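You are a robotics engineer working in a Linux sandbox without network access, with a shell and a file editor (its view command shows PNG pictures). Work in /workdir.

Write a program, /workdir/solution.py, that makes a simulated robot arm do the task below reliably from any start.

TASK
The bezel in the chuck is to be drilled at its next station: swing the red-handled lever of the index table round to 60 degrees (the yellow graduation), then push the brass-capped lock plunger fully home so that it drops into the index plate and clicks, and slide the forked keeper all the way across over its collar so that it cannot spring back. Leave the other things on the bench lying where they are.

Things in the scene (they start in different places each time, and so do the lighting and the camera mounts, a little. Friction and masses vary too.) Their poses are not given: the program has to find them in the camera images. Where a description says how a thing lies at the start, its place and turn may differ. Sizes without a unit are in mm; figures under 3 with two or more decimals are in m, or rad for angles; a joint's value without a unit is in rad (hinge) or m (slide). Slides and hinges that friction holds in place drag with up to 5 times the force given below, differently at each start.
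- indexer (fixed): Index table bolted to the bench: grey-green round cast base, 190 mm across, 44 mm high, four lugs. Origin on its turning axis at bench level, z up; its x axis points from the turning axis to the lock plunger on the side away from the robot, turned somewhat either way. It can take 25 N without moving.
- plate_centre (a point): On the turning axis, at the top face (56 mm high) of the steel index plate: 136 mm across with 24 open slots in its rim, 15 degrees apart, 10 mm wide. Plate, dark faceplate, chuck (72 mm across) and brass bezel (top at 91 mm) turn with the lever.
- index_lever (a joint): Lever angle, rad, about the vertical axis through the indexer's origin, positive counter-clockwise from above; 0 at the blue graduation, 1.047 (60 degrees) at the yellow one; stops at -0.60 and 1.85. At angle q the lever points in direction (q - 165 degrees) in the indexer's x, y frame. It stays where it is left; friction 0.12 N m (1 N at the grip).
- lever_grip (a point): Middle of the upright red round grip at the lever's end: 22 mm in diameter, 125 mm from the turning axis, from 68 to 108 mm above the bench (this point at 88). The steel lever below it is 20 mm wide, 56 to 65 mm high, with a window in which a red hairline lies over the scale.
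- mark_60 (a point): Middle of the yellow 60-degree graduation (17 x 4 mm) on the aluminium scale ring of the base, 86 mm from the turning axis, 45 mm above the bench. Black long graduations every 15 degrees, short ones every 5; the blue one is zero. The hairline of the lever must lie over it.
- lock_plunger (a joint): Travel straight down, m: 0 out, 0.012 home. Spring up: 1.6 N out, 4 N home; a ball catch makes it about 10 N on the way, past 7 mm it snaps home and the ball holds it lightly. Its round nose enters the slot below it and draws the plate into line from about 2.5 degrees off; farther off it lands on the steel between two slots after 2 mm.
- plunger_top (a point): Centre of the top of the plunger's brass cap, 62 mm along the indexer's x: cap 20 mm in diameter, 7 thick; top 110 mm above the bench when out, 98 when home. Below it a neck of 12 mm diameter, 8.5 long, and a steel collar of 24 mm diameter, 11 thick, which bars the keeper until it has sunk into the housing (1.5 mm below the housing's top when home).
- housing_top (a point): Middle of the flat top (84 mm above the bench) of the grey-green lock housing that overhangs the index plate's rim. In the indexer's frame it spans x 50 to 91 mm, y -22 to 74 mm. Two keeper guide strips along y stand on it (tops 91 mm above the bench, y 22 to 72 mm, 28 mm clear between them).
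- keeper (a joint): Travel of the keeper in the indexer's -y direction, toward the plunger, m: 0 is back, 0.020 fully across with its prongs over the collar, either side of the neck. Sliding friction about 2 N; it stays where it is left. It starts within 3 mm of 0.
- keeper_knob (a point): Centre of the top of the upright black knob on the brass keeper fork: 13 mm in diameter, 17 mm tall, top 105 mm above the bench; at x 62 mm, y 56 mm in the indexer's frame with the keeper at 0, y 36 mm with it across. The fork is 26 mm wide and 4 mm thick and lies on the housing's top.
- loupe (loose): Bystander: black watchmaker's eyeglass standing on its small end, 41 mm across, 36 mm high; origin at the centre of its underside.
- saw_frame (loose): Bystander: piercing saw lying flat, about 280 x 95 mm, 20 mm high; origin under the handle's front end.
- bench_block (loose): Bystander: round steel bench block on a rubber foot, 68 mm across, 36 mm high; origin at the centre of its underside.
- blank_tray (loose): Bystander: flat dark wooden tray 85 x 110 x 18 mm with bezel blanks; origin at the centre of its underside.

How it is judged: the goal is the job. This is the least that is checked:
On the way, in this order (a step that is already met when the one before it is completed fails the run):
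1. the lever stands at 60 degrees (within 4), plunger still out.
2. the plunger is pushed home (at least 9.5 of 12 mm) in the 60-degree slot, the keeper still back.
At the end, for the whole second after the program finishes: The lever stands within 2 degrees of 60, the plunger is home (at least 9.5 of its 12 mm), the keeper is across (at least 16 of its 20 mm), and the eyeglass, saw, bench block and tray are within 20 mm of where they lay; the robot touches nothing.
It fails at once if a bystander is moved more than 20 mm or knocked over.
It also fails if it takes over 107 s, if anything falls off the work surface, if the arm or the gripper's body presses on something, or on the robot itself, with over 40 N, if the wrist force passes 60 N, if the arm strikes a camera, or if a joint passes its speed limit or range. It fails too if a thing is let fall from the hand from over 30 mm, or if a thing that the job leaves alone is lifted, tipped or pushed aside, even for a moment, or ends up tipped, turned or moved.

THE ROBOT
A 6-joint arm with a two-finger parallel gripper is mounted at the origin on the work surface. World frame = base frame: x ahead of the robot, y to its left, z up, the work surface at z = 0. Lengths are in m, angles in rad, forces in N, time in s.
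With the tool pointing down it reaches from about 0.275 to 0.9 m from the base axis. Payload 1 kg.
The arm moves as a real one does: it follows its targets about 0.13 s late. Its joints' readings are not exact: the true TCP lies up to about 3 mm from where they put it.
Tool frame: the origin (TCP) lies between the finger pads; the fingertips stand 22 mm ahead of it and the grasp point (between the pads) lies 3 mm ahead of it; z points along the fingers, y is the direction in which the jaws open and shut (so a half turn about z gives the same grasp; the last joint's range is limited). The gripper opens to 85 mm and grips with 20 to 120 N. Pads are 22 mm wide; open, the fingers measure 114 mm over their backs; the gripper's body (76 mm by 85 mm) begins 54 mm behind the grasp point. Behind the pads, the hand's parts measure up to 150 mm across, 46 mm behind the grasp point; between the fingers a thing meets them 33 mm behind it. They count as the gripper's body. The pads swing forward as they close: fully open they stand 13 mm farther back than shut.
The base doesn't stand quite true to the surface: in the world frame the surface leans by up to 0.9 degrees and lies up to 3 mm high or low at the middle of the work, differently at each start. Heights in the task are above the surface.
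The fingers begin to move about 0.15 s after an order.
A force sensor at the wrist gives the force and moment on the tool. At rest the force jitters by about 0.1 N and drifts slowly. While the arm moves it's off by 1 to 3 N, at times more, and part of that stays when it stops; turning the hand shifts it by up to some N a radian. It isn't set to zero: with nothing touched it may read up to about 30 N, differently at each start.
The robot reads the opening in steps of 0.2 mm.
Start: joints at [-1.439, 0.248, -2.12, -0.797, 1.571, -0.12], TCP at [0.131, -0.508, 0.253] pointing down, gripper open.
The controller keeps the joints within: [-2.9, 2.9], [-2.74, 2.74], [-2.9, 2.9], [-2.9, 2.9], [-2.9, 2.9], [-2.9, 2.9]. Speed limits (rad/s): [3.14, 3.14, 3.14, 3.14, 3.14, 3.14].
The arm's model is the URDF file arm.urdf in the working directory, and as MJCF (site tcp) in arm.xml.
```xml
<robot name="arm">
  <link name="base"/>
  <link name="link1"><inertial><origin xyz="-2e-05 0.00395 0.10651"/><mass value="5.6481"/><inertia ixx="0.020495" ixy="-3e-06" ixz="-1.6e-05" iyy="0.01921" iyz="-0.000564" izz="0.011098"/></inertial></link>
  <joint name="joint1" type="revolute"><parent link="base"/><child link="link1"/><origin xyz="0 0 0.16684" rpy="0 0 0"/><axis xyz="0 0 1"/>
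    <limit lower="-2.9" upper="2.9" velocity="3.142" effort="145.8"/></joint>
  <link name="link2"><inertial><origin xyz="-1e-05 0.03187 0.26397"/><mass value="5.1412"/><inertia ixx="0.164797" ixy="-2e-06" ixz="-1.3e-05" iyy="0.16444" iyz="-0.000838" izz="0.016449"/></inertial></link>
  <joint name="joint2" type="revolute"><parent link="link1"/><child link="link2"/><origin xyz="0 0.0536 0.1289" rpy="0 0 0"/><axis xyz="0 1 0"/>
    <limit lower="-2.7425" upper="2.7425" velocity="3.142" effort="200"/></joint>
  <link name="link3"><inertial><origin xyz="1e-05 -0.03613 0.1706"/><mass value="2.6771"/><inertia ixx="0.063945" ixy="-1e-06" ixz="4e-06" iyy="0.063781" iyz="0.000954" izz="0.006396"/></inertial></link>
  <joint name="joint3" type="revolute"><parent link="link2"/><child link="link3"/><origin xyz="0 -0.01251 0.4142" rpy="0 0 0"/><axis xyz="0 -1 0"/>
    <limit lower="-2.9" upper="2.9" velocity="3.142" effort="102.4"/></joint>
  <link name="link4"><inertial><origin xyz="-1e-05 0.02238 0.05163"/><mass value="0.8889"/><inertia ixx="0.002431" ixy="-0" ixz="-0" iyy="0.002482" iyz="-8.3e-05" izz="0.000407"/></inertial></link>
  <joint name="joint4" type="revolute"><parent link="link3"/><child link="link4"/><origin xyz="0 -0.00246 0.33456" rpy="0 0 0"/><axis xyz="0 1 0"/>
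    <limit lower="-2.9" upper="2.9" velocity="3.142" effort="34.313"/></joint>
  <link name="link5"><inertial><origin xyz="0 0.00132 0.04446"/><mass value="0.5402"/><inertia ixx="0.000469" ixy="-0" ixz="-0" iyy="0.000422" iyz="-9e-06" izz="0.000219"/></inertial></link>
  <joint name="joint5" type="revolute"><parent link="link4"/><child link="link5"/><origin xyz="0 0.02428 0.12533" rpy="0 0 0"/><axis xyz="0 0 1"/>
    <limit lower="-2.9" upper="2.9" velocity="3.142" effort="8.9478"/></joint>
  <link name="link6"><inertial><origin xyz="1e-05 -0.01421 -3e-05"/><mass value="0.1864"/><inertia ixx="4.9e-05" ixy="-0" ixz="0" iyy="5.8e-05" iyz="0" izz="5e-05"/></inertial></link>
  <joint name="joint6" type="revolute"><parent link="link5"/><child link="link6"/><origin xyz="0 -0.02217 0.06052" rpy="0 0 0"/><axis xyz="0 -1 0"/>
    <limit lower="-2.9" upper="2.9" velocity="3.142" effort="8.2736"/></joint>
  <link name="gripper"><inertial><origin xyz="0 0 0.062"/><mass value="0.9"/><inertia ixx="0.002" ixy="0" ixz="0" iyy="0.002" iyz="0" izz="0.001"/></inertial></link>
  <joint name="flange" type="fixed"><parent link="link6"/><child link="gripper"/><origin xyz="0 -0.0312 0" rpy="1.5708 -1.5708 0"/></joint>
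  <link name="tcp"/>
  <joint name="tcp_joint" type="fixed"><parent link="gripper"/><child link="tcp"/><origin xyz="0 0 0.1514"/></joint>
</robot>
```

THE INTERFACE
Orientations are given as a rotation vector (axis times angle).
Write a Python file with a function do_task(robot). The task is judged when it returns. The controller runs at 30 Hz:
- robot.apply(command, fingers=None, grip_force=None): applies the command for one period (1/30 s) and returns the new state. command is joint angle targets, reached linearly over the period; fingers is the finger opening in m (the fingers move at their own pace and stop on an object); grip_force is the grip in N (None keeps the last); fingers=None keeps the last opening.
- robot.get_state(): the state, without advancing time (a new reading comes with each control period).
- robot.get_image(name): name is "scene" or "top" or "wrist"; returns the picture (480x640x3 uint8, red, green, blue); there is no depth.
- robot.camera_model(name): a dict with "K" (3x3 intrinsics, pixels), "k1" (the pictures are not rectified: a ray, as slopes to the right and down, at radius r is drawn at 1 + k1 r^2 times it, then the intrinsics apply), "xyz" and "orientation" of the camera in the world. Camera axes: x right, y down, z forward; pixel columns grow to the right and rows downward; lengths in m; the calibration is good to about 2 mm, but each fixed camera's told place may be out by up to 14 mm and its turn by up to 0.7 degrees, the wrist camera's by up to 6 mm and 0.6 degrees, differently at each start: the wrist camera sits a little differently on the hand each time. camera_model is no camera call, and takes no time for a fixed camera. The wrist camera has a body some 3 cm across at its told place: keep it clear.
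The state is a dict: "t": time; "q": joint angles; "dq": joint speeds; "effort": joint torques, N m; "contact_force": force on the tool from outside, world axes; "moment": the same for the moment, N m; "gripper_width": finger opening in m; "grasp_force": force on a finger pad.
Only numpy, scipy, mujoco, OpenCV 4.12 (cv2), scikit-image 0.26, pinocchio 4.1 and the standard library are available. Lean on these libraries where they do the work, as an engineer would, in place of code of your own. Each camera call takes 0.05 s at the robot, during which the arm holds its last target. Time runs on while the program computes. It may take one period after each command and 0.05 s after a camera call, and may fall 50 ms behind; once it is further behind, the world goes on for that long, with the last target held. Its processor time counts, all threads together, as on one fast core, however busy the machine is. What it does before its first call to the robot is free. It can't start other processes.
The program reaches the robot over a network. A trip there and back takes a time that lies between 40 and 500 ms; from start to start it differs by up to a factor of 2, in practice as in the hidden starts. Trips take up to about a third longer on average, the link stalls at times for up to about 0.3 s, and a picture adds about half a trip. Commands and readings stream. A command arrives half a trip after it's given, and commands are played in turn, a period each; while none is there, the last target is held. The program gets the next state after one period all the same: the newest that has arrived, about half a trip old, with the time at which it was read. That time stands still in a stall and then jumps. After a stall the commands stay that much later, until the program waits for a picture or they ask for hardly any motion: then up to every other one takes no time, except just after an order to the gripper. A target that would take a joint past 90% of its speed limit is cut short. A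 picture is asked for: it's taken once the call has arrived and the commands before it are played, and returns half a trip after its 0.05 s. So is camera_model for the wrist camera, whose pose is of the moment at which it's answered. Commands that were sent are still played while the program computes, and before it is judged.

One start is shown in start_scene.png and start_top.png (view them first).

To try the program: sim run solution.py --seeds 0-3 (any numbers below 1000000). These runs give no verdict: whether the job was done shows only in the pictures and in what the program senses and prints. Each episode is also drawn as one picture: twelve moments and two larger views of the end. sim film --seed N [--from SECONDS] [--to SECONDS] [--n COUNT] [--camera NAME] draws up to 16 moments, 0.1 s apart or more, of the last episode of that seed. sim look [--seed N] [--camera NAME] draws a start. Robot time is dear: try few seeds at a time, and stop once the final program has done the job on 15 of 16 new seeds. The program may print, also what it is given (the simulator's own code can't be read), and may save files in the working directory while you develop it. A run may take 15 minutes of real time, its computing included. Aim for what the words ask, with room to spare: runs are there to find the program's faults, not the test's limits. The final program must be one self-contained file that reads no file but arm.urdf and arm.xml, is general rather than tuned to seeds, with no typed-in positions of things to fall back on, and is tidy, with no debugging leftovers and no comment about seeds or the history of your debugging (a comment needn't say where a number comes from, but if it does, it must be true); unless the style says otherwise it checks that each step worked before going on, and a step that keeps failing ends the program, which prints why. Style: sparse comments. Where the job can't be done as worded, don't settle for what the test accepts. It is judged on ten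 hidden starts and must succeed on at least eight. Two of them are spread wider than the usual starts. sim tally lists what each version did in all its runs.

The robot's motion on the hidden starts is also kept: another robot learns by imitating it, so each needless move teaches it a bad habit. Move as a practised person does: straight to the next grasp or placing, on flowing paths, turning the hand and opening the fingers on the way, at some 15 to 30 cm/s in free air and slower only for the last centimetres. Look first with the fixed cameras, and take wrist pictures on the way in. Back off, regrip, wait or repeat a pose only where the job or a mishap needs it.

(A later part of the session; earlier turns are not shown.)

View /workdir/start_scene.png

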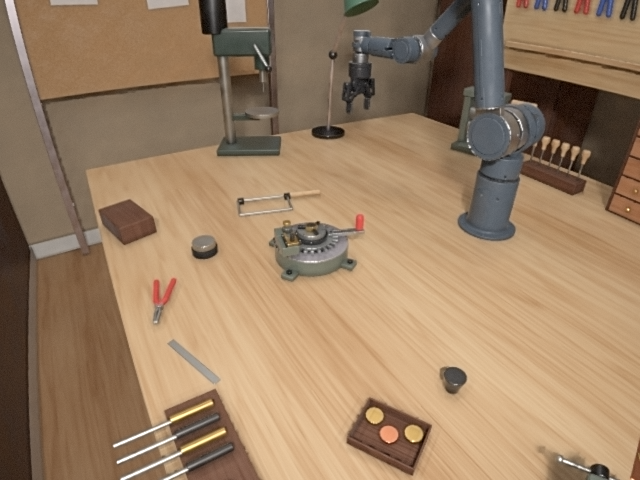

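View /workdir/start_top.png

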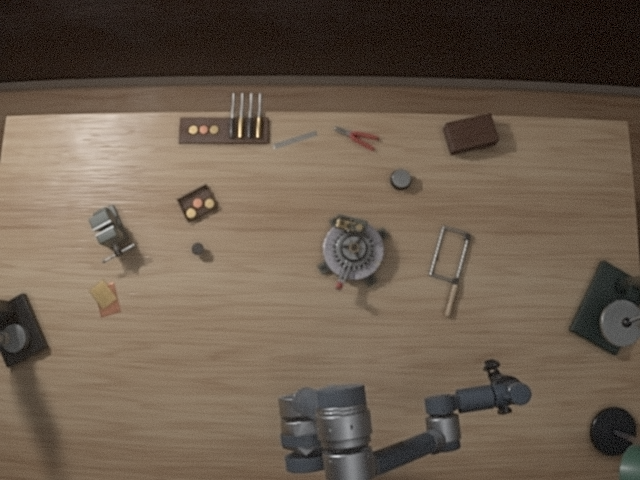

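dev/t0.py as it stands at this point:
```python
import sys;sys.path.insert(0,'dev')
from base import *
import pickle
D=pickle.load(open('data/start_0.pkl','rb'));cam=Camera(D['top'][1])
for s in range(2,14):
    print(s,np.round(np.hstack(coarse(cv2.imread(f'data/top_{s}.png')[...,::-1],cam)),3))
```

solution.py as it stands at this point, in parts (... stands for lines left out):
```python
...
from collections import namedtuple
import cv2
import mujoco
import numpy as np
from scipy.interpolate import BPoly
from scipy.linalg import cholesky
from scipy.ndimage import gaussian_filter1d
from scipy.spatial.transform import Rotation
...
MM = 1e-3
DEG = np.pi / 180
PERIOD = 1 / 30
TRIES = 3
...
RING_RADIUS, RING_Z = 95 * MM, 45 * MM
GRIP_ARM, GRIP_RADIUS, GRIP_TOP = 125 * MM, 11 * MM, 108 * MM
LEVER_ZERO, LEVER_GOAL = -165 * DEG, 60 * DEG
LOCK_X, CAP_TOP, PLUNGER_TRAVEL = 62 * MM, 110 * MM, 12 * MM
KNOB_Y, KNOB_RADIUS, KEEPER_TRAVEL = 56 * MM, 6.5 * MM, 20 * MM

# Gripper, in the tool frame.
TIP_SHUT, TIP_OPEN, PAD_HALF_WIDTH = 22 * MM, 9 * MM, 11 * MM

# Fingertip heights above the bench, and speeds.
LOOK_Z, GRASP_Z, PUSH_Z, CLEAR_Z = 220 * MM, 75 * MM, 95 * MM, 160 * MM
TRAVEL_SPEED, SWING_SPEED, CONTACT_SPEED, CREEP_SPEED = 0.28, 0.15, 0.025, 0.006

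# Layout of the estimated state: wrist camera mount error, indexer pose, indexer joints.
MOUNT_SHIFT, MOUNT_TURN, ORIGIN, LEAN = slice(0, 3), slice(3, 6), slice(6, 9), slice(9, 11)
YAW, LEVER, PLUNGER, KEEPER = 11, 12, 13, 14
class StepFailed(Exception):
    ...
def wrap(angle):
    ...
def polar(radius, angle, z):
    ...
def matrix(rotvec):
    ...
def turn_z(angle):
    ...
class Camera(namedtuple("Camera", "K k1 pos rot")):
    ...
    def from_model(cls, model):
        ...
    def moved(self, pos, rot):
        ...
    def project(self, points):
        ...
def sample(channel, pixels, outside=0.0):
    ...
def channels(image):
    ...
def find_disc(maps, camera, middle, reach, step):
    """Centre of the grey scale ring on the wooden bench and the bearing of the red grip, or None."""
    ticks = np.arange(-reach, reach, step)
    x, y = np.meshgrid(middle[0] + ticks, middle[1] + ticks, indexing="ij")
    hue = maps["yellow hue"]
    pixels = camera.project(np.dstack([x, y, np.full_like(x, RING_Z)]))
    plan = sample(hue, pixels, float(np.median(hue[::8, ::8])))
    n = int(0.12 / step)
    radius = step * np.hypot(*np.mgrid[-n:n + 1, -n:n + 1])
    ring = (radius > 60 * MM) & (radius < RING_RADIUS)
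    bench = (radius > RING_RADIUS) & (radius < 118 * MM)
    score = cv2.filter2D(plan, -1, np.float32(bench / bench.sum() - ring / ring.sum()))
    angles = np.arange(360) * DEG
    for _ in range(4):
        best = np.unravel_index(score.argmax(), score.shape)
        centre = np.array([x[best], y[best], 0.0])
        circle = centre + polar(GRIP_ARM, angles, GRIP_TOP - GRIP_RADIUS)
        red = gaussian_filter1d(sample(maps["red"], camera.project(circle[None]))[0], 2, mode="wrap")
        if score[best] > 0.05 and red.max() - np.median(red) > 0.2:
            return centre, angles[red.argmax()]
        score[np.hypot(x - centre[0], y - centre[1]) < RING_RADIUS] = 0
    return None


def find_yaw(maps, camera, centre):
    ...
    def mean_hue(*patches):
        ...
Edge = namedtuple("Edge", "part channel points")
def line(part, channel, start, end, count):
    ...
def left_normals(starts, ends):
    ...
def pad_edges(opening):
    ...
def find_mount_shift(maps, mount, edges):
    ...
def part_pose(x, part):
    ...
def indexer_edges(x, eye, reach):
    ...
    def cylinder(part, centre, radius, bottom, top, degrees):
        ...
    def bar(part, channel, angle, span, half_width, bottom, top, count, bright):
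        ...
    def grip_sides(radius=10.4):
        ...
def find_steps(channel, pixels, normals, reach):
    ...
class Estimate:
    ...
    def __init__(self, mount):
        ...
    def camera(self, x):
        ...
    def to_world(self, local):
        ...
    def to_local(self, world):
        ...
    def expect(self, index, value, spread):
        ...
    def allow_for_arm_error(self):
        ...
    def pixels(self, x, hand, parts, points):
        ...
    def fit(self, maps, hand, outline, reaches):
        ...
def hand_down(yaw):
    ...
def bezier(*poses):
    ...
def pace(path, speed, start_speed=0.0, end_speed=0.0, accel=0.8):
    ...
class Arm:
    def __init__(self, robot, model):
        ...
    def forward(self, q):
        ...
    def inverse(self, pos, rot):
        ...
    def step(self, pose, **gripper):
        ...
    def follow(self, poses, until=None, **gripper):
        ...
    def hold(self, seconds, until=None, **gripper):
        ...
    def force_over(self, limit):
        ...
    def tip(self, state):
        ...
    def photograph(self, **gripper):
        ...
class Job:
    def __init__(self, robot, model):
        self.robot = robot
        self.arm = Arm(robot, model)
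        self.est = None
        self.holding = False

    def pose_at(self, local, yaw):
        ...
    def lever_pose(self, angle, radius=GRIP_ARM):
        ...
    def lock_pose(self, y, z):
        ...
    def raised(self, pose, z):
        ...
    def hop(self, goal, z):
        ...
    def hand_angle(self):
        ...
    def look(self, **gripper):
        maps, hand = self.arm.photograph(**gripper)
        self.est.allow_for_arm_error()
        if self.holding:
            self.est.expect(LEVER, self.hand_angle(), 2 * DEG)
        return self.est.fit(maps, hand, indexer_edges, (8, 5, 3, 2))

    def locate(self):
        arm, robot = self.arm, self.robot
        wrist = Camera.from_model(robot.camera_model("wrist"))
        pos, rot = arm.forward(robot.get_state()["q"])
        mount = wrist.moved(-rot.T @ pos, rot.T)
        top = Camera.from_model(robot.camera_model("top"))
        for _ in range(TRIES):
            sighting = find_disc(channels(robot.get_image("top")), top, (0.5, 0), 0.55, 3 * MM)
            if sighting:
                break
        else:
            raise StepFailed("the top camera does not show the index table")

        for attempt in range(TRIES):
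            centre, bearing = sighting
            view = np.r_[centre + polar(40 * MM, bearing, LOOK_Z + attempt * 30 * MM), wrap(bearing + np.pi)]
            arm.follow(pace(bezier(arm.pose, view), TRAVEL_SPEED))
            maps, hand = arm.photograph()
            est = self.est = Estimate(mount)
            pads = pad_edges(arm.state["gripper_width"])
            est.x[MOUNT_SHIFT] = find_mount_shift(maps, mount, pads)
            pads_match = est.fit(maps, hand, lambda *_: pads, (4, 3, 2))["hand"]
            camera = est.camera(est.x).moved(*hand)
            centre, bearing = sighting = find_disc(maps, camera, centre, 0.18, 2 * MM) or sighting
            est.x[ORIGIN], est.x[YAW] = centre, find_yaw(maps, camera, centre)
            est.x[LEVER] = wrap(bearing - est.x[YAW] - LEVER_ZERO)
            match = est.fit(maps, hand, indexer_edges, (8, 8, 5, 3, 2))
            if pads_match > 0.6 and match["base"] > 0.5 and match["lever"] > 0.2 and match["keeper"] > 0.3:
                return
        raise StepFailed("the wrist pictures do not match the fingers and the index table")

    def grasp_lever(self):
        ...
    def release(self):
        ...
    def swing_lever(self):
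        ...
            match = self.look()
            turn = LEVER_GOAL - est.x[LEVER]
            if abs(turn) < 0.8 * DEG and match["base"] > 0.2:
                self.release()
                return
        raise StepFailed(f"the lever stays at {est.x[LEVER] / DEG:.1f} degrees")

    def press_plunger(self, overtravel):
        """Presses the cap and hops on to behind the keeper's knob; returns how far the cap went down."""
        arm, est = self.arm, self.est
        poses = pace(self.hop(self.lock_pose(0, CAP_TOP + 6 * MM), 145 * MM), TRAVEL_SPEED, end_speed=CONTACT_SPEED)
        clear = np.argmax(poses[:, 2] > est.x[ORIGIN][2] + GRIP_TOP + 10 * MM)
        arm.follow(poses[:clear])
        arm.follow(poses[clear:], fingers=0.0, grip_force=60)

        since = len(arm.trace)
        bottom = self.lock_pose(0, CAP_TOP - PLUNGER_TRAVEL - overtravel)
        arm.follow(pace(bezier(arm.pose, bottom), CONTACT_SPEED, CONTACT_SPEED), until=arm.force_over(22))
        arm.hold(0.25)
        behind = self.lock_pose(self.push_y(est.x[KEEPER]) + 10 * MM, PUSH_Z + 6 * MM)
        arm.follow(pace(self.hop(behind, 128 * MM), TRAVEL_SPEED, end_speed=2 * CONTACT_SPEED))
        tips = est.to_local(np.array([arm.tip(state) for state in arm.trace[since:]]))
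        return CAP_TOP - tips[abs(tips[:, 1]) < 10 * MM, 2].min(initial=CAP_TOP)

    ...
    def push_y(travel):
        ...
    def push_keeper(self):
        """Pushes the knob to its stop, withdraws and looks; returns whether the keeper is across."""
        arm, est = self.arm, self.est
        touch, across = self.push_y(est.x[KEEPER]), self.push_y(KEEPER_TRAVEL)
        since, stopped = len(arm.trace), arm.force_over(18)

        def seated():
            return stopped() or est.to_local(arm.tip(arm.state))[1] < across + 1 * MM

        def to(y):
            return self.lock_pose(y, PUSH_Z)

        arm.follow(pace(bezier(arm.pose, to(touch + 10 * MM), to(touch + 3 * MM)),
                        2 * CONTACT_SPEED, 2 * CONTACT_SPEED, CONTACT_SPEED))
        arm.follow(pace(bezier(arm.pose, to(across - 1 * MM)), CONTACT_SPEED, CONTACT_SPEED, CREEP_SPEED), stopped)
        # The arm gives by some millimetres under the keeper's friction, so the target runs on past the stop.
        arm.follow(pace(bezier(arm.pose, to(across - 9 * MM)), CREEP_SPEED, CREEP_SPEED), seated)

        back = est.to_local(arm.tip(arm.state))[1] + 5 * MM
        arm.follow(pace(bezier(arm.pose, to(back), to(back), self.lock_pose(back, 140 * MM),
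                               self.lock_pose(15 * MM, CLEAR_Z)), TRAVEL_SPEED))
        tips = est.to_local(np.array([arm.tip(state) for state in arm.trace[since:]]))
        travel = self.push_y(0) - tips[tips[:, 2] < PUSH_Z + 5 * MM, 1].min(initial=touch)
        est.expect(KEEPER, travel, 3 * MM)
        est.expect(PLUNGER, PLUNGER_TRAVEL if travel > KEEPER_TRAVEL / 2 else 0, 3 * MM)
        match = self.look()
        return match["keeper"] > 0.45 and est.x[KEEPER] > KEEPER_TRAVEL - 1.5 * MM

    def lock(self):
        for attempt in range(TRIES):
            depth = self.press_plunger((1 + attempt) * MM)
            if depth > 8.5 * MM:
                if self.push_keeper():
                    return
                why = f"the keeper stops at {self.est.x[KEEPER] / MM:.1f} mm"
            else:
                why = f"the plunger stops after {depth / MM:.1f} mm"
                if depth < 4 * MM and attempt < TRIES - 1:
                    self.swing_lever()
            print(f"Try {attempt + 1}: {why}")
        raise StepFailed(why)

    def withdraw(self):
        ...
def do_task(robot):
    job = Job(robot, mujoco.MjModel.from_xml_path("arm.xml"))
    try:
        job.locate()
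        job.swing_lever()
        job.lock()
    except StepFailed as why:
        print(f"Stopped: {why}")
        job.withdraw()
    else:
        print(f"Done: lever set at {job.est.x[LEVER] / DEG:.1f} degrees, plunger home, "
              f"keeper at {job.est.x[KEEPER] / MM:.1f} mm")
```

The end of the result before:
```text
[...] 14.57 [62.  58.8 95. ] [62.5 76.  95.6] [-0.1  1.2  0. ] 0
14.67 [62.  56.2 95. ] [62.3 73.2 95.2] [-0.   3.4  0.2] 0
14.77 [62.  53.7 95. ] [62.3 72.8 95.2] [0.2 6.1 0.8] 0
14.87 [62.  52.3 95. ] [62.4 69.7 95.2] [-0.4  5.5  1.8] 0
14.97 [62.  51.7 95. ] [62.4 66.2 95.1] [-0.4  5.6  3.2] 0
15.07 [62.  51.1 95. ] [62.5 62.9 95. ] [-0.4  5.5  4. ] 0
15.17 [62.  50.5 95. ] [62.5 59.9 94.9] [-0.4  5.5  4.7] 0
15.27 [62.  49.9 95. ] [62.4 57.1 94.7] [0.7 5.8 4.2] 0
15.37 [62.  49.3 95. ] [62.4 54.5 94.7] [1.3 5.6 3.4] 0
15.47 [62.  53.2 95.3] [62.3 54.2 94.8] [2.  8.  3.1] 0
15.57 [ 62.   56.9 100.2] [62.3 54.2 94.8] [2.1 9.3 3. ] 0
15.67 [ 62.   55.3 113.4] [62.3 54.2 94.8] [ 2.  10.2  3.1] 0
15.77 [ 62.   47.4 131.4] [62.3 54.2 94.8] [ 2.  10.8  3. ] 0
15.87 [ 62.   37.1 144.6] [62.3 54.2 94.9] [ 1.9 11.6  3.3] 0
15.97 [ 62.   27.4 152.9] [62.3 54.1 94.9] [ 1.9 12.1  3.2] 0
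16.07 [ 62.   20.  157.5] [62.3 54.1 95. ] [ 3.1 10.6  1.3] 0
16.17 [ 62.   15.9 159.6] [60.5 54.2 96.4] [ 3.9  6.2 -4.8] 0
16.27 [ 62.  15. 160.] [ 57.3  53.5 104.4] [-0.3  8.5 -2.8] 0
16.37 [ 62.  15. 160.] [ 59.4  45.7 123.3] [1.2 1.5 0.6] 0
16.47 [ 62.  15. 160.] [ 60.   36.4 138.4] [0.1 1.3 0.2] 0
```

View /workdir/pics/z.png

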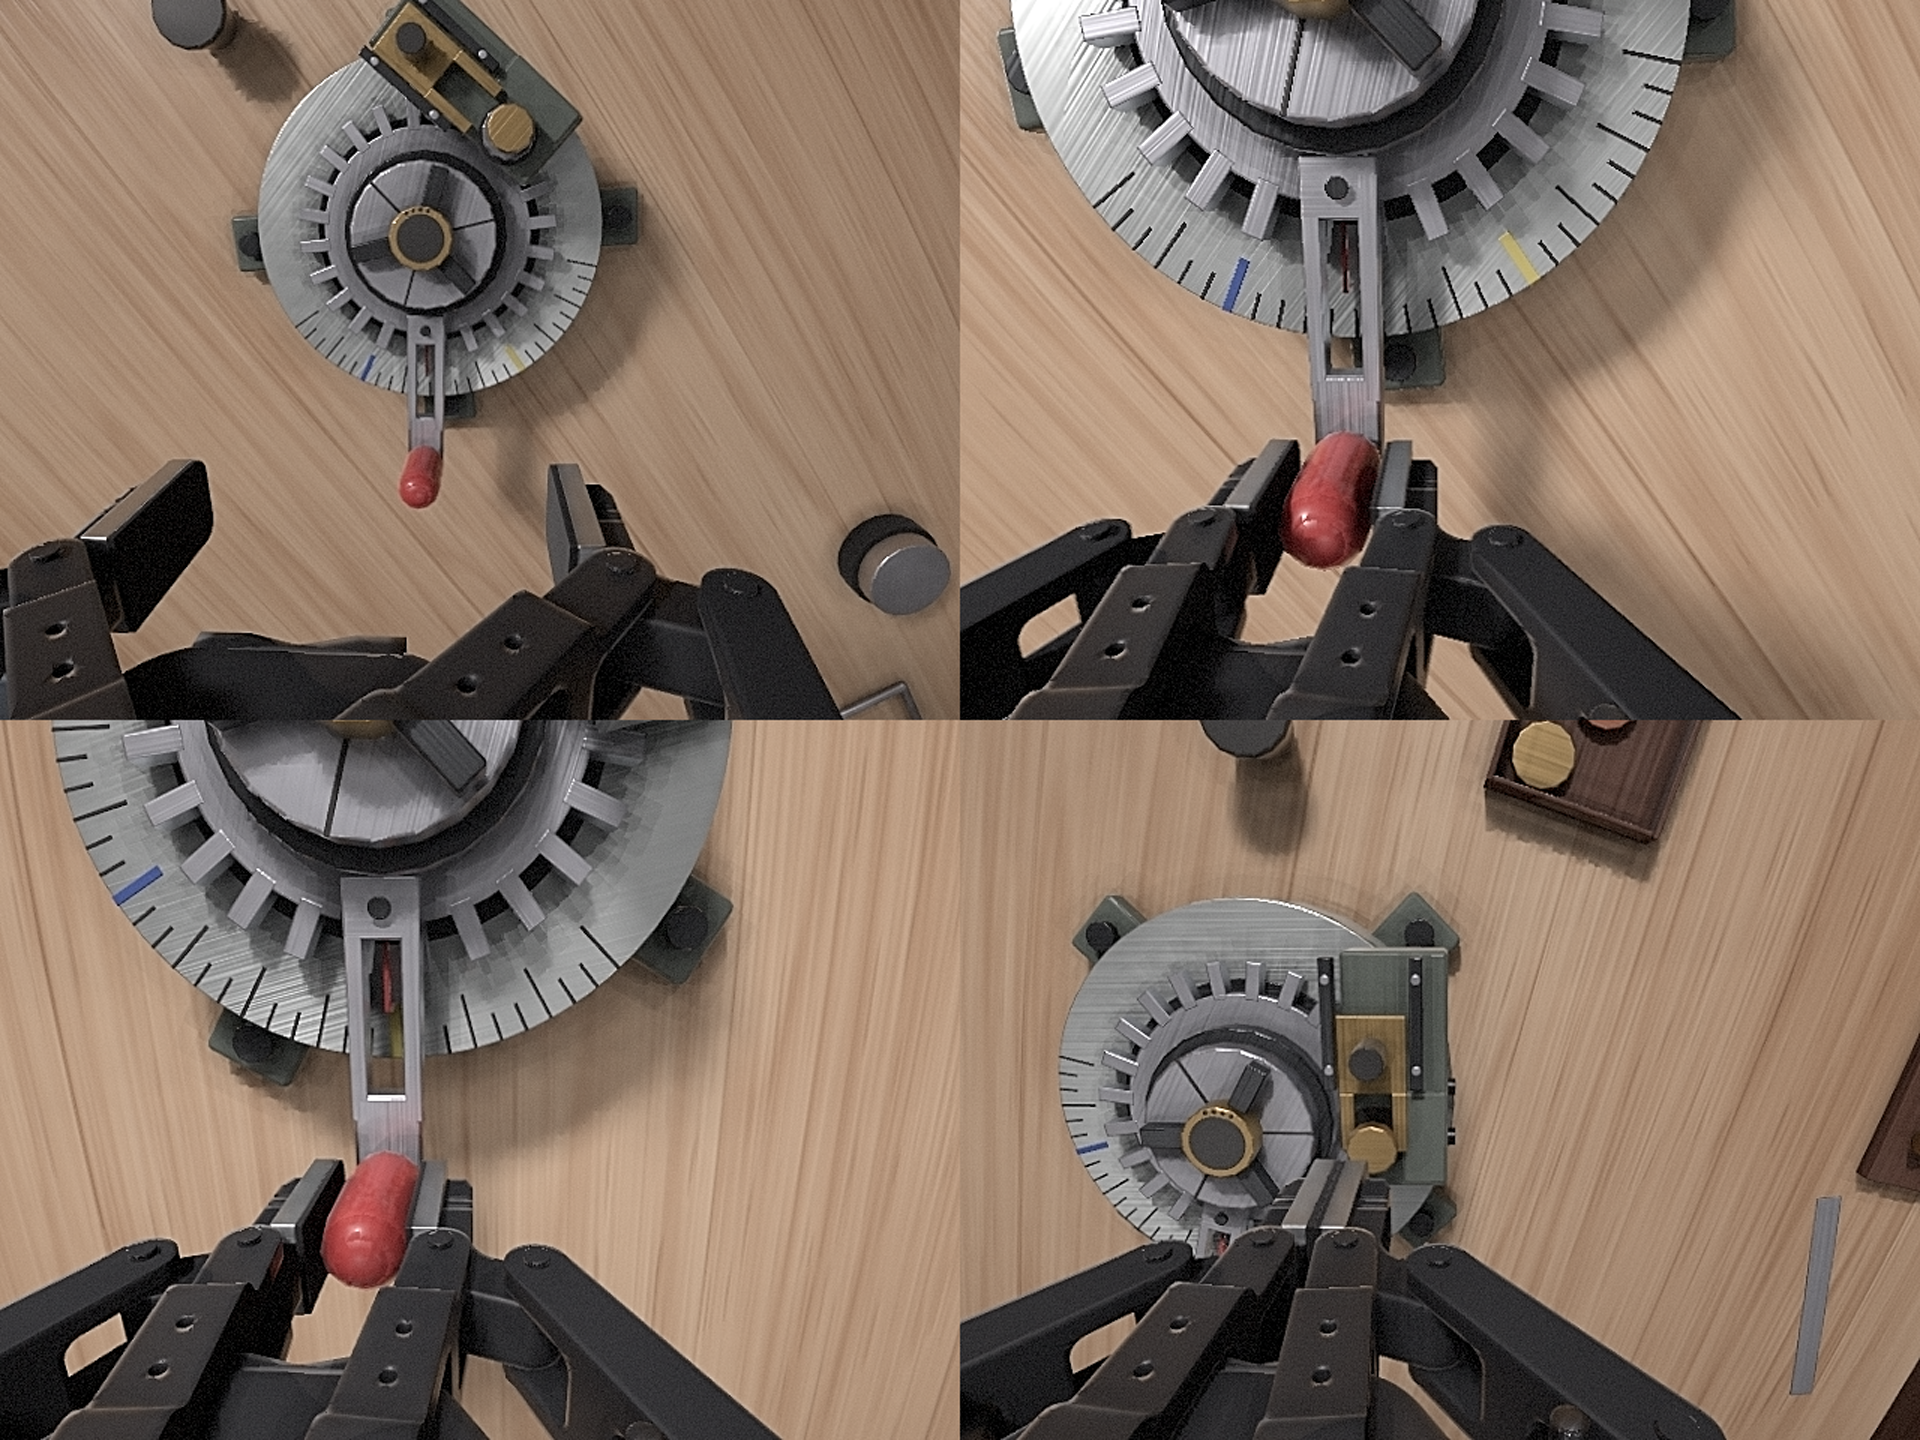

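```bash
cd /workdir; python - <<'E'
s=open('solution.py').read()
def rep(a,b):
    global s
    assert s.count(a)==1,a
    s=s.replace(a,b)
rep("22 * MM, 9 * MM, 11 * MM","22 * MM, 8 * MM, 11 * MM")
rep("TIP_SHUT, TIP_OPEN, PAD_HALF_WIDTH = 22 * MM, 8 * MM, 11 * MM\n","TIP_SHUT, TIP_OPEN, PAD_HALF_WIDTH = 22 * MM, 8 * MM, 11 * MM\nFULLY_OPEN, CLEAR_OF_GRIP = 85 * MM, 44 * MM\n")
rep("        self.est = None\n","        self.mount = self.sighting = self.est = None\n")
a=s.index("    def locate(self)");b=s.index("    def press_plunger")
s=s[:a]+'''    def sight(self):
        robot = self.robot
        wrist = Camera.from_model(robot.camera_model("wrist"))
        pos, rot = self.arm.forward(robot.get_state()["q"])
        self.mount = wrist.moved(-rot.T @ pos, rot.T)
        top = Camera.from_model(robot.camera_model("top"))
        for _ in range(TRIES):
            self.sighting = find_disc(channels(robot.get_image("top")), top, (0.5, 0), 0.55, 3 * MM)
            if self.sighting:
                return
        raise StepFailed("the top camera does not show the index table")

    def survey(self, height):
        """Fits fingers and table from above, on the way in to the lever; returns whether they match."""
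        arm = self.arm
        centre, bearing = self.sighting
        view = np.r_[centre + polar(40 * MM, bearing, height), wrap(bearing + np.pi)]
        arm.follow(pace(bezier(arm.pose, view), TRAVEL_SPEED), fingers=FULLY_OPEN)
        maps, hand = arm.photograph()

        est = self.est = Estimate(self.mount)
        pads = pad_edges(arm.state["gripper_width"])
        est.x[MOUNT_SHIFT] = find_mount_shift(maps, self.mount, pads)
        pads_match = est.fit(maps, hand, lambda *_: pads, (4, 3, 2))["hand"]

        camera = est.camera(est.x).moved(*hand)
        centre, bearing = self.sighting = find_disc(maps, camera, centre, 0.18, 2 * MM) or self.sighting
        est.x[ORIGIN], est.x[YAW] = centre, find_yaw(maps, camera, centre)
        est.x[LEVER] = wrap(bearing - est.x[YAW] - LEVER_ZERO)
        match = est.fit(maps, hand, indexer_edges, (8, 8, 5, 3, 2))
        return pads_match > 0.6 and match["base"] > 0.5 and match["lever"] > 0.2 and match["keeper"] > 0.3

    def has_grip(self):
        return abs(self.arm.state["gripper_width"] - 2 * GRIP_RADIUS) < 3 * MM

    def grasp_lever(self):
        arm = self.arm
        grasp = self.lever_pose(self.est.x[LEVER])
        path = bezier(arm.pose, self.raised(grasp, CLEAR_Z + 30 * MM), self.raised(grasp, CLEAR_Z), grasp)
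        arm.follow(pace(path, TRAVEL_SPEED), fingers=CLEAR_OF_GRIP)
        self.holding = True
        self.look(fingers=0.0, grip_force=20)
        arm.hold(1.0, until=lambda: arm.state["gripper_width"] < 2 * GRIP_RADIUS + 1 * MM)
        return self.has_grip()

    def release(self):
        self.arm.hold(0.3, fingers=CLEAR_OF_GRIP)
        self.holding = False

    def swing_lever(self):
        """Carries the grip round until the picture shows the lever on the mark; returns whether it does."""
        arm, est = self.arm, self.est
        turn = LEVER_GOAL - self.hand_angle()
        turn += np.sign(turn) * 0.7 * DEG  # friction leaves the hand a little behind its target
        for _ in range(TRIES):
            x, y, _ = est.to_local(arm.pose[:3])
            angles = wrap(np.arctan2(y, x) - LEVER_ZERO) + np.linspace(0, turn, 200)
            path = np.array([self.lever_pose(angle, np.hypot(x, y)) for angle in angles])
            blocked = arm.force_over(25)
            arm.follow(pace(path + arm.pose - path[0], SWING_SPEED, accel=0.5), until=blocked)
            match = self.look()
            self.sighting = est.x[ORIGIN], est.x[YAW] + LEVER_ZERO + est.x[LEVER]
            turn = LEVER_GOAL - est.x[LEVER]
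            if not self.has_grip() or match["base"] < 0.2:
                return False
            if abs(turn) < 0.8 * DEG:
                return True
            if blocked():
                return False
        return False

    def set_lever(self):
        for attempt in range(TRIES):
            if not self.survey(LOOK_Z + attempt * 25 * MM):
                why = "the wrist picture does not match the fingers and the index table"
            elif not self.grasp_lever():
                why = "the fingers did not close on the lever's grip"
            elif not self.swing_lever():
                why = f"the lever is not confirmed on the mark (about {self.est.x[LEVER] / DEG:.1f} degrees)"
            else:
                self.release()
                return
            print(f"Lever, try {attempt + 1}: {why}")
            self.withdraw()
        raise StepFailed(why)

'''+s[b:]
rep("self.hop(behind, 128 * MM)","self.hop(behind, 125 * MM)")
rep('''        back = est.to_local(arm.tip(arm.state))[1] + 5 * MM
        arm.follow(pace(bezier(arm.pose, to(back), to(back), self.lock_pose(back, 140 * MM),
                               self.lock_pose(15 * MM, CLEAR_Z)), TRAVEL_SPEED))
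''','''        back = est.to_local(arm.tip(arm.state))[1] + 10 * MM
        away = bezier(arm.pose, *[to(back)] * 3, self.lock_pose(back, 140 * MM), self.lock_pose(15 * MM, CLEAR_Z))
        arm.follow(pace(away, TRAVEL_SPEED))
''')
rep('''                if depth < 4 * MM and attempt < TRIES - 1:
                    self.swing_lever()
            print(f"Try {attempt + 1}: {why}")
''','''            print(f"Lock, try {attempt + 1}: {why}")
            if depth < 4 * MM and attempt < TRIES - 1:  # the nose landed between two slots
                self.withdraw()
                self.set_lever()
''')
rep('''        job.locate()
        job.swing_lever()
''','''        job.sight()
        job.set_lever()
''')
open('solution.py','w').write(s)
E
for s in $(seq 100 129); do f=$(sim look --seed $s --camera top | awk '{print $2}'); mv $f data/top_$s.png; done
cat > dev/topm.py <<'E'
import sys;sys.path.insert(0,'.')
import solution,pickle,glob,cv2,numpy as np
src=open('solution.py').read().replace("            return centre, angles[red.argmax()]","            s2=score.copy();s2[np.hypot(x - centre[0], y - centre[1]) < RING_RADIUS] = 0;return np.r_[_,centre[:2],angles[red.argmax()],score[best],s2.max(),red.max()-np.median(red),np.sort(red)[-30]-np.median(red)].round(2)")
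g={};exec(src,g)
D=pickle.load(open('data/start_0.pkl','rb'));cam=g['Camera'].from_model(D['top'][1])
for f in sorted(glob.glob('data/top_*'))+['start_top.png']:print(f,g['find_disc'](g['channels'](cv2.imread(f)[...,::-1]),cam,(.5,0),.55,.003))
E
python dev/topm.py
cat solution.py dev/rec.py > dev/p3.py; sim run dev/p3.py --seeds 20-23
```

```text
data/top_10.png [ 0.    0.55 -0.    3.07  0.12  0.06  0.52  0.03]
data/top_100.png [0.   0.56 0.03 3.25 0.12 0.07 0.68 0.02]
data/top_101.png [0.   0.6  0.09 3.75 0.1  0.07 0.46 0.02]
data/top_102.png [0.   0.56 0.17 4.08 0.11 0.07 0.36 0.02]
data/top_103.png [ 0.    0.5  -0.13  3.51  0.12  0.08  0.67  0.04]
data/top_104.png [0.   0.58 0.12 3.39 0.12 0.07 0.54 0.02]
data/top_105.png [0.   0.55 0.08 3.4  0.1  0.07 0.59 0.04]
data/top_106.png [ 0.    0.64 -0.1   4.21  0.11  0.08  0.4   0.01]
data/top_107.png [ 0.    0.6  -0.06  3.42  0.11  0.07  0.5   0.02]
data/top_108.png [0.   0.6  0.13 3.23 0.12 0.09 0.6  0.02]
data/top_109.png [0.   0.54 0.2  3.75 0.12 0.08 0.66 0.05]
data/top_11.png [0.   0.54 0.05 2.48 0.11 0.07 0.51 0.02]
data/top_110.png [ 0.    0.53 -0.07  2.71  0.1   0.07  0.63  0.03]
data/top_111.png [ 0.    0.49 -0.13  3.44  0.13  0.07  0.65  0.02]
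data/top_112.png [0.   0.57 0.09 2.69 0.1  0.08 0.66 0.03]
data/top_113.png [ 0.    0.58 -0.07  3.89  0.1   0.07  0.57  0.04]
data/top_114.png [ 0.    0.59 -0.18  3.18  0.13  0.07  0.56  0.04]
data/top_115.png [ 0.    0.62 -0.08  3.33  0.12  0.07  0.57  0.02]
data/top_116.png [0.   0.52 0.21 4.22 0.09 0.06 0.4  0.04]
data/top_117.png [ 0.    0.53 -0.02  3.23  0.12  0.07  0.48  0.02]
data/top_118.png [0.   0.61 0.13 3.09 0.12 0.08 0.79 0.02]
data/top_119.png [0.   0.58 0.16 3.89 0.12 0.07 0.7  0.04]
data/top_12.png [0.   0.58 0.1  2.86 0.1  0.07 0.35 0.02]
data/top_120.png [0.   0.56 0.   3.67 0.13 0.07 0.63 0.02]
data/top_121.png [0.   0.59 0.02 3.35 0.1  0.06 0.56 0.02]
data/top_122.png [ 0.    0.56 -0.08  3.4   0.09  0.06  0.52  0.03]
data/top_123.png [ 0.    0.57 -0.01  3.32  0.11  0.06  0.68  0.02]
data/top_124.png [0.   0.65 0.04 4.03 0.14 0.06 0.49 0.03]
data/top_125.png [0.   0.59 0.1  3.05 0.09 0.06 0.45 0.02]
data/top_126.png [0.   0.64 0.07 3.   0.12 0.08 0.85 0.02]
data/top_127.png [ 0.    0.49 -0.11  3.46  0.09  0.06  0.65  0.03]
data/top_128.png [ 0.    0.61 -0.04  2.78  0.11  0.07  0.67  0.02]
data/top_129.png [ 0.    0.55 -0.13  3.82  0.12  0.07  0.76  0.03]
data/top_13.png [0.   0.6  0.1  2.51 0.1  0.07 0.59 0.02]
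data/top_2.png [0.   0.55 0.04 3.   0.12 0.07 0.5  0.02]
data/top_3.png [ 0.    0.63 -0.    2.97  0.12  0.07  0.55  0.03]
data/top_4.png [0.   0.58 0.12 3.26 0.13 0.07 0.48 0.03]
data/top_5.png [ 0.    0.63 -0.03  2.67  0.12  0.06  0.3   0.03]
data/top_6.png [0.   0.55 0.02 3.72 0.1  0.07 0.67 0.02]
data/top_7.png [0.   0.57 0.19 3.28 0.12 0.08 0.67 0.02]
data/top_8.png [0.   0.54 0.16 4.07 0.1  0.07 0.63 0.02]
data/top_9.png [ 0.    0.63 -0.01  4.28  0.1   0.07  0.36  0.02]
start_top.png [ 0.    0.51 -0.11  2.72  0.11  0.06  0.56  0.02]
seed 20: ran (18.06 s)
  peaks (forces smoothed over 0.04 s; joint_speed as a share of its limit): {'wrist_N': 14.82, 'joint_speed': 0.31}
  printed:
    3.9 [0.7, -0.6, 2.8, -0.1, -0.0, 0.2, 0.0, 0.0, 0.0, 0.0, 0.0, 0.0, 0.0, 0.0, 0.0] {'hand': 1.0}
    3.9 [0.5, -0.3, 2.8, -0.0, 0.0, 0.3, 597.1, 42.7, -1.9, -0.5, -0.0, 14.3, -0.6, 0.0, -0.1] {'base': 0.86, 'cap': 0.88, 'keeper': 0.97, 'lever': 1.0}
    5.9 [0.5, -1.1, 2.5, -0.3, 0.1, 0.1, 598.4, 41.2, -1.2, -0.7, -0.2, 14.5, -0.6, 0.0, -0.1] {'base': 0.53, 'cap': 0.0, 'keeper': 0.0, 'lever': 0.53}
    grasp_lever True
    8.4 [0.4, -1.1, 2.4, -0.3, 0.1, 0.1, 598.9, 42.3, -1.8, -0.7, -0.3, 14.5, 59.8, 0.0, -0.1] {'base': 0.54, 'cap': 0.0, 'keeper': 0.0, 'lever': 0.75}
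    press_plunger 0.011538282525972055
    16.1 [0.2, -1.2, 2.2, -0.3, 0.3, 0.0, 598.7, 41.9, -1.2, -0.7, -0.4, 14.5, 59.8, 11.1, 19.6] {'base': 0.58, 'cap': 0.5, 'keeper': 1.0, 'lever': 0.0}
    push_keeper True
    Done: lever set at 59.8 degrees, plunger home, keeper at 19.6 mm
    log data/run_1799218200148122671.pkl
seed 21: ran (18.19 s)
  peaks (forces smoothed over 0.04 s; joint_speed as a share of its limit): {'wrist_N': 18.53, 'joint_speed': 0.34}
  printed:
    4.1 [-0.8, -0.3, 1.6, 0.0, -0.0, 0.1, 0.0, 0.0, 0.0, 0.0, 0.0, 0.0, 0.0, 0.0, 0.0] {'hand': 1.0}
    4.1 [-1.2, 0.1, 1.5, 0.1, 0.2, 0.1, 617.0, 0.9, -1.4, -0.5, 0.7, -34.2, 11.3, 0.0, 2.6] {'base': 0.86, 'cap': 0.96, 'keeper': 1.0, 'lever': 1.0}
    6.3 [-0.7, -0.4, 1.6, -0.0, -0.0, 0.0, 616.0, -0.1, -0.6, -0.7, 0.8, -34.1, 11.3, 0.0, 2.6] {'base': 0.57, 'cap': 0.0, 'keeper': 0.0, 'lever': 0.69}
    grasp_lever True
    8.6 [-0.6, -0.3, 1.7, 0.0, -0.1, 0.0, 616.5, 0.7, -1.2, -0.6, 0.9, -34.1, 59.9, 0.0, 2.6] {'base': 0.57, 'cap': 0.0, 'keeper': 0.0, 'lever': 0.58}
    press_plunger 0.012433329742360819
    16.1 [-0.6, -0.3, 1.7, 0.1, -0.1, 0.0, 616.1, 0.8, -1.6, -0.6, 0.9, -34.1, 59.9, 12.3, 19.8] {'base': 0.54, 'cap': 0.46, 'keeper': 1.0, 'lever': 0.0}
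    push_keeper True
    Done: lever set at 59.9 degrees, plunger home, keeper at 19.8 mm
    log data/run_1799218199828416531.pkl
seed 22: ran (17.82 s)
  peaks (forces smoothed over 0.04 s; joint_speed as a share of its limit): {'wrist_N': 14.56, 'joint_speed': 0.29}
  printed:
    4.1 [3.4, -0.9, -1.6, -0.1, -0.0, 0.3, 0.0, 0.0, 0.0, 0.0, 0.0, 0.0, 0.0, 0.0, 0.0] {'hand': 1.0}
    4.1 [3.1, -0.9, -1.8, -0.1, 0.1, 0.3, 659.3, -51.7, -4.0, -0.2, 0.2, 21.1, 2.1, 0.0, 2.7] {'base': 0.87, 'cap': 1.0, 'keeper': 1.0, 'lever': 1.0}
    6.1 [3.6, -0.7, -1.4, -0.1, -0.2, 0.3, 658.1, -52.1, -3.5, -0.2, 0.3, 21.2, 2.0, -0.0, 2.8] {'base': 0.58, 'cap': 0.0, 'keeper': 0.0, 'lever': 0.86}
    grasp_lever True
    8.7 [3.7, -0.6, -1.3, -0.0, -0.2, 0.3, 658.3, -51.6, -4.1, -0.2, 0.4, 21.2, 60.1, -0.0, 2.8] {'base': 0.58, 'cap': 0.0, 'keeper': 0.0, 'lever': 0.81}
    press_plunger 0.012277103838746348
    15.7 [3.6, -0.8, -1.5, -0.1, -0.1, 0.3, 658.2, -52.0, -3.8, -0.2, 0.3, 21.2, 60.1, 11.6, 19.8] {'base': 0.56, 'cap': 0.54, 'keeper': 1.0, 'lever': 0.0}
    push_keeper True
    Done: lever set at 60.1 degrees, plunger home, keeper at 19.8 mm
    log data/run_1799218199358151724.pkl
seed 23: ran (20.02 s)
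  peaks (forces smoothed over 0.04 s; joint_speed as a share of its limit): {'wrist_N': 15.08, 'joint_speed': 0.31}
  printed:
    4.6 [2.3, -0.9, 5.2, 0.0, -0.0, -0.1, 0.0, 0.0, 0.0, 0.0, 0.0, 0.0, 0.0, 0.0, 0.0] {'hand': 1.0}
    4.6 [2.0, -0.5, 5.2, 0.2, 0.1, -0.1, 616.3, 94.1, -0.3, -0.6, 0.1, 4.3, 12.7, 0.0, 2.2] {'base': 0.88, 'cap': 1.0, 'keeper': 1.0, 'lever': 0.97}
    6.9 [2.1, -0.9, 5.1, 0.0, 0.1, -0.1, 617.0, 93.5, 0.3, -0.7, -0.1, 4.4, 12.6, -0.0, 2.3] {'base': 0.58, 'cap': 0.0, 'keeper': 0.0, 'lever': 0.75}
    grasp_lever True
    9.4 [2.0, -0.8, 5.1, 0.1, 0.1, -0.1, 617.6, 94.2, -0.2, -0.6, -0.1, 4.4, 59.9, -0.0, 2.3] {'base': 0.56, 'cap': 0.0, 'keeper': 0.0, 'lever': 0.69}
    press_plunger 0.011599493636062747
    17.7 [1.8, -0.9, 4.9, 0.0, 0.2, -0.2, 617.2, 94.0, 0.1, -0.6, -0.2, 4.4, 59.9, 12.1, 19.8] {'base': 0.59, 'cap': 0.42, 'keeper': 1.0, 'lever': 0.0}
    push_keeper True
    Done: lever set at 59.9 degrees, plunger home, keeper at 19.8 mm
    log data/run_1799218202029966396.pkl
seed 20 drawn, picture: /workdir/pics/film_12_20.png
seed 21 drawn, picture: /workdir/pics/film_12_21.png
seed 22 drawn, picture: /workdir/pics/film_12_22.png
seed 23 drawn, picture: /workdir/pics/film_12_23.png
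4 run
```

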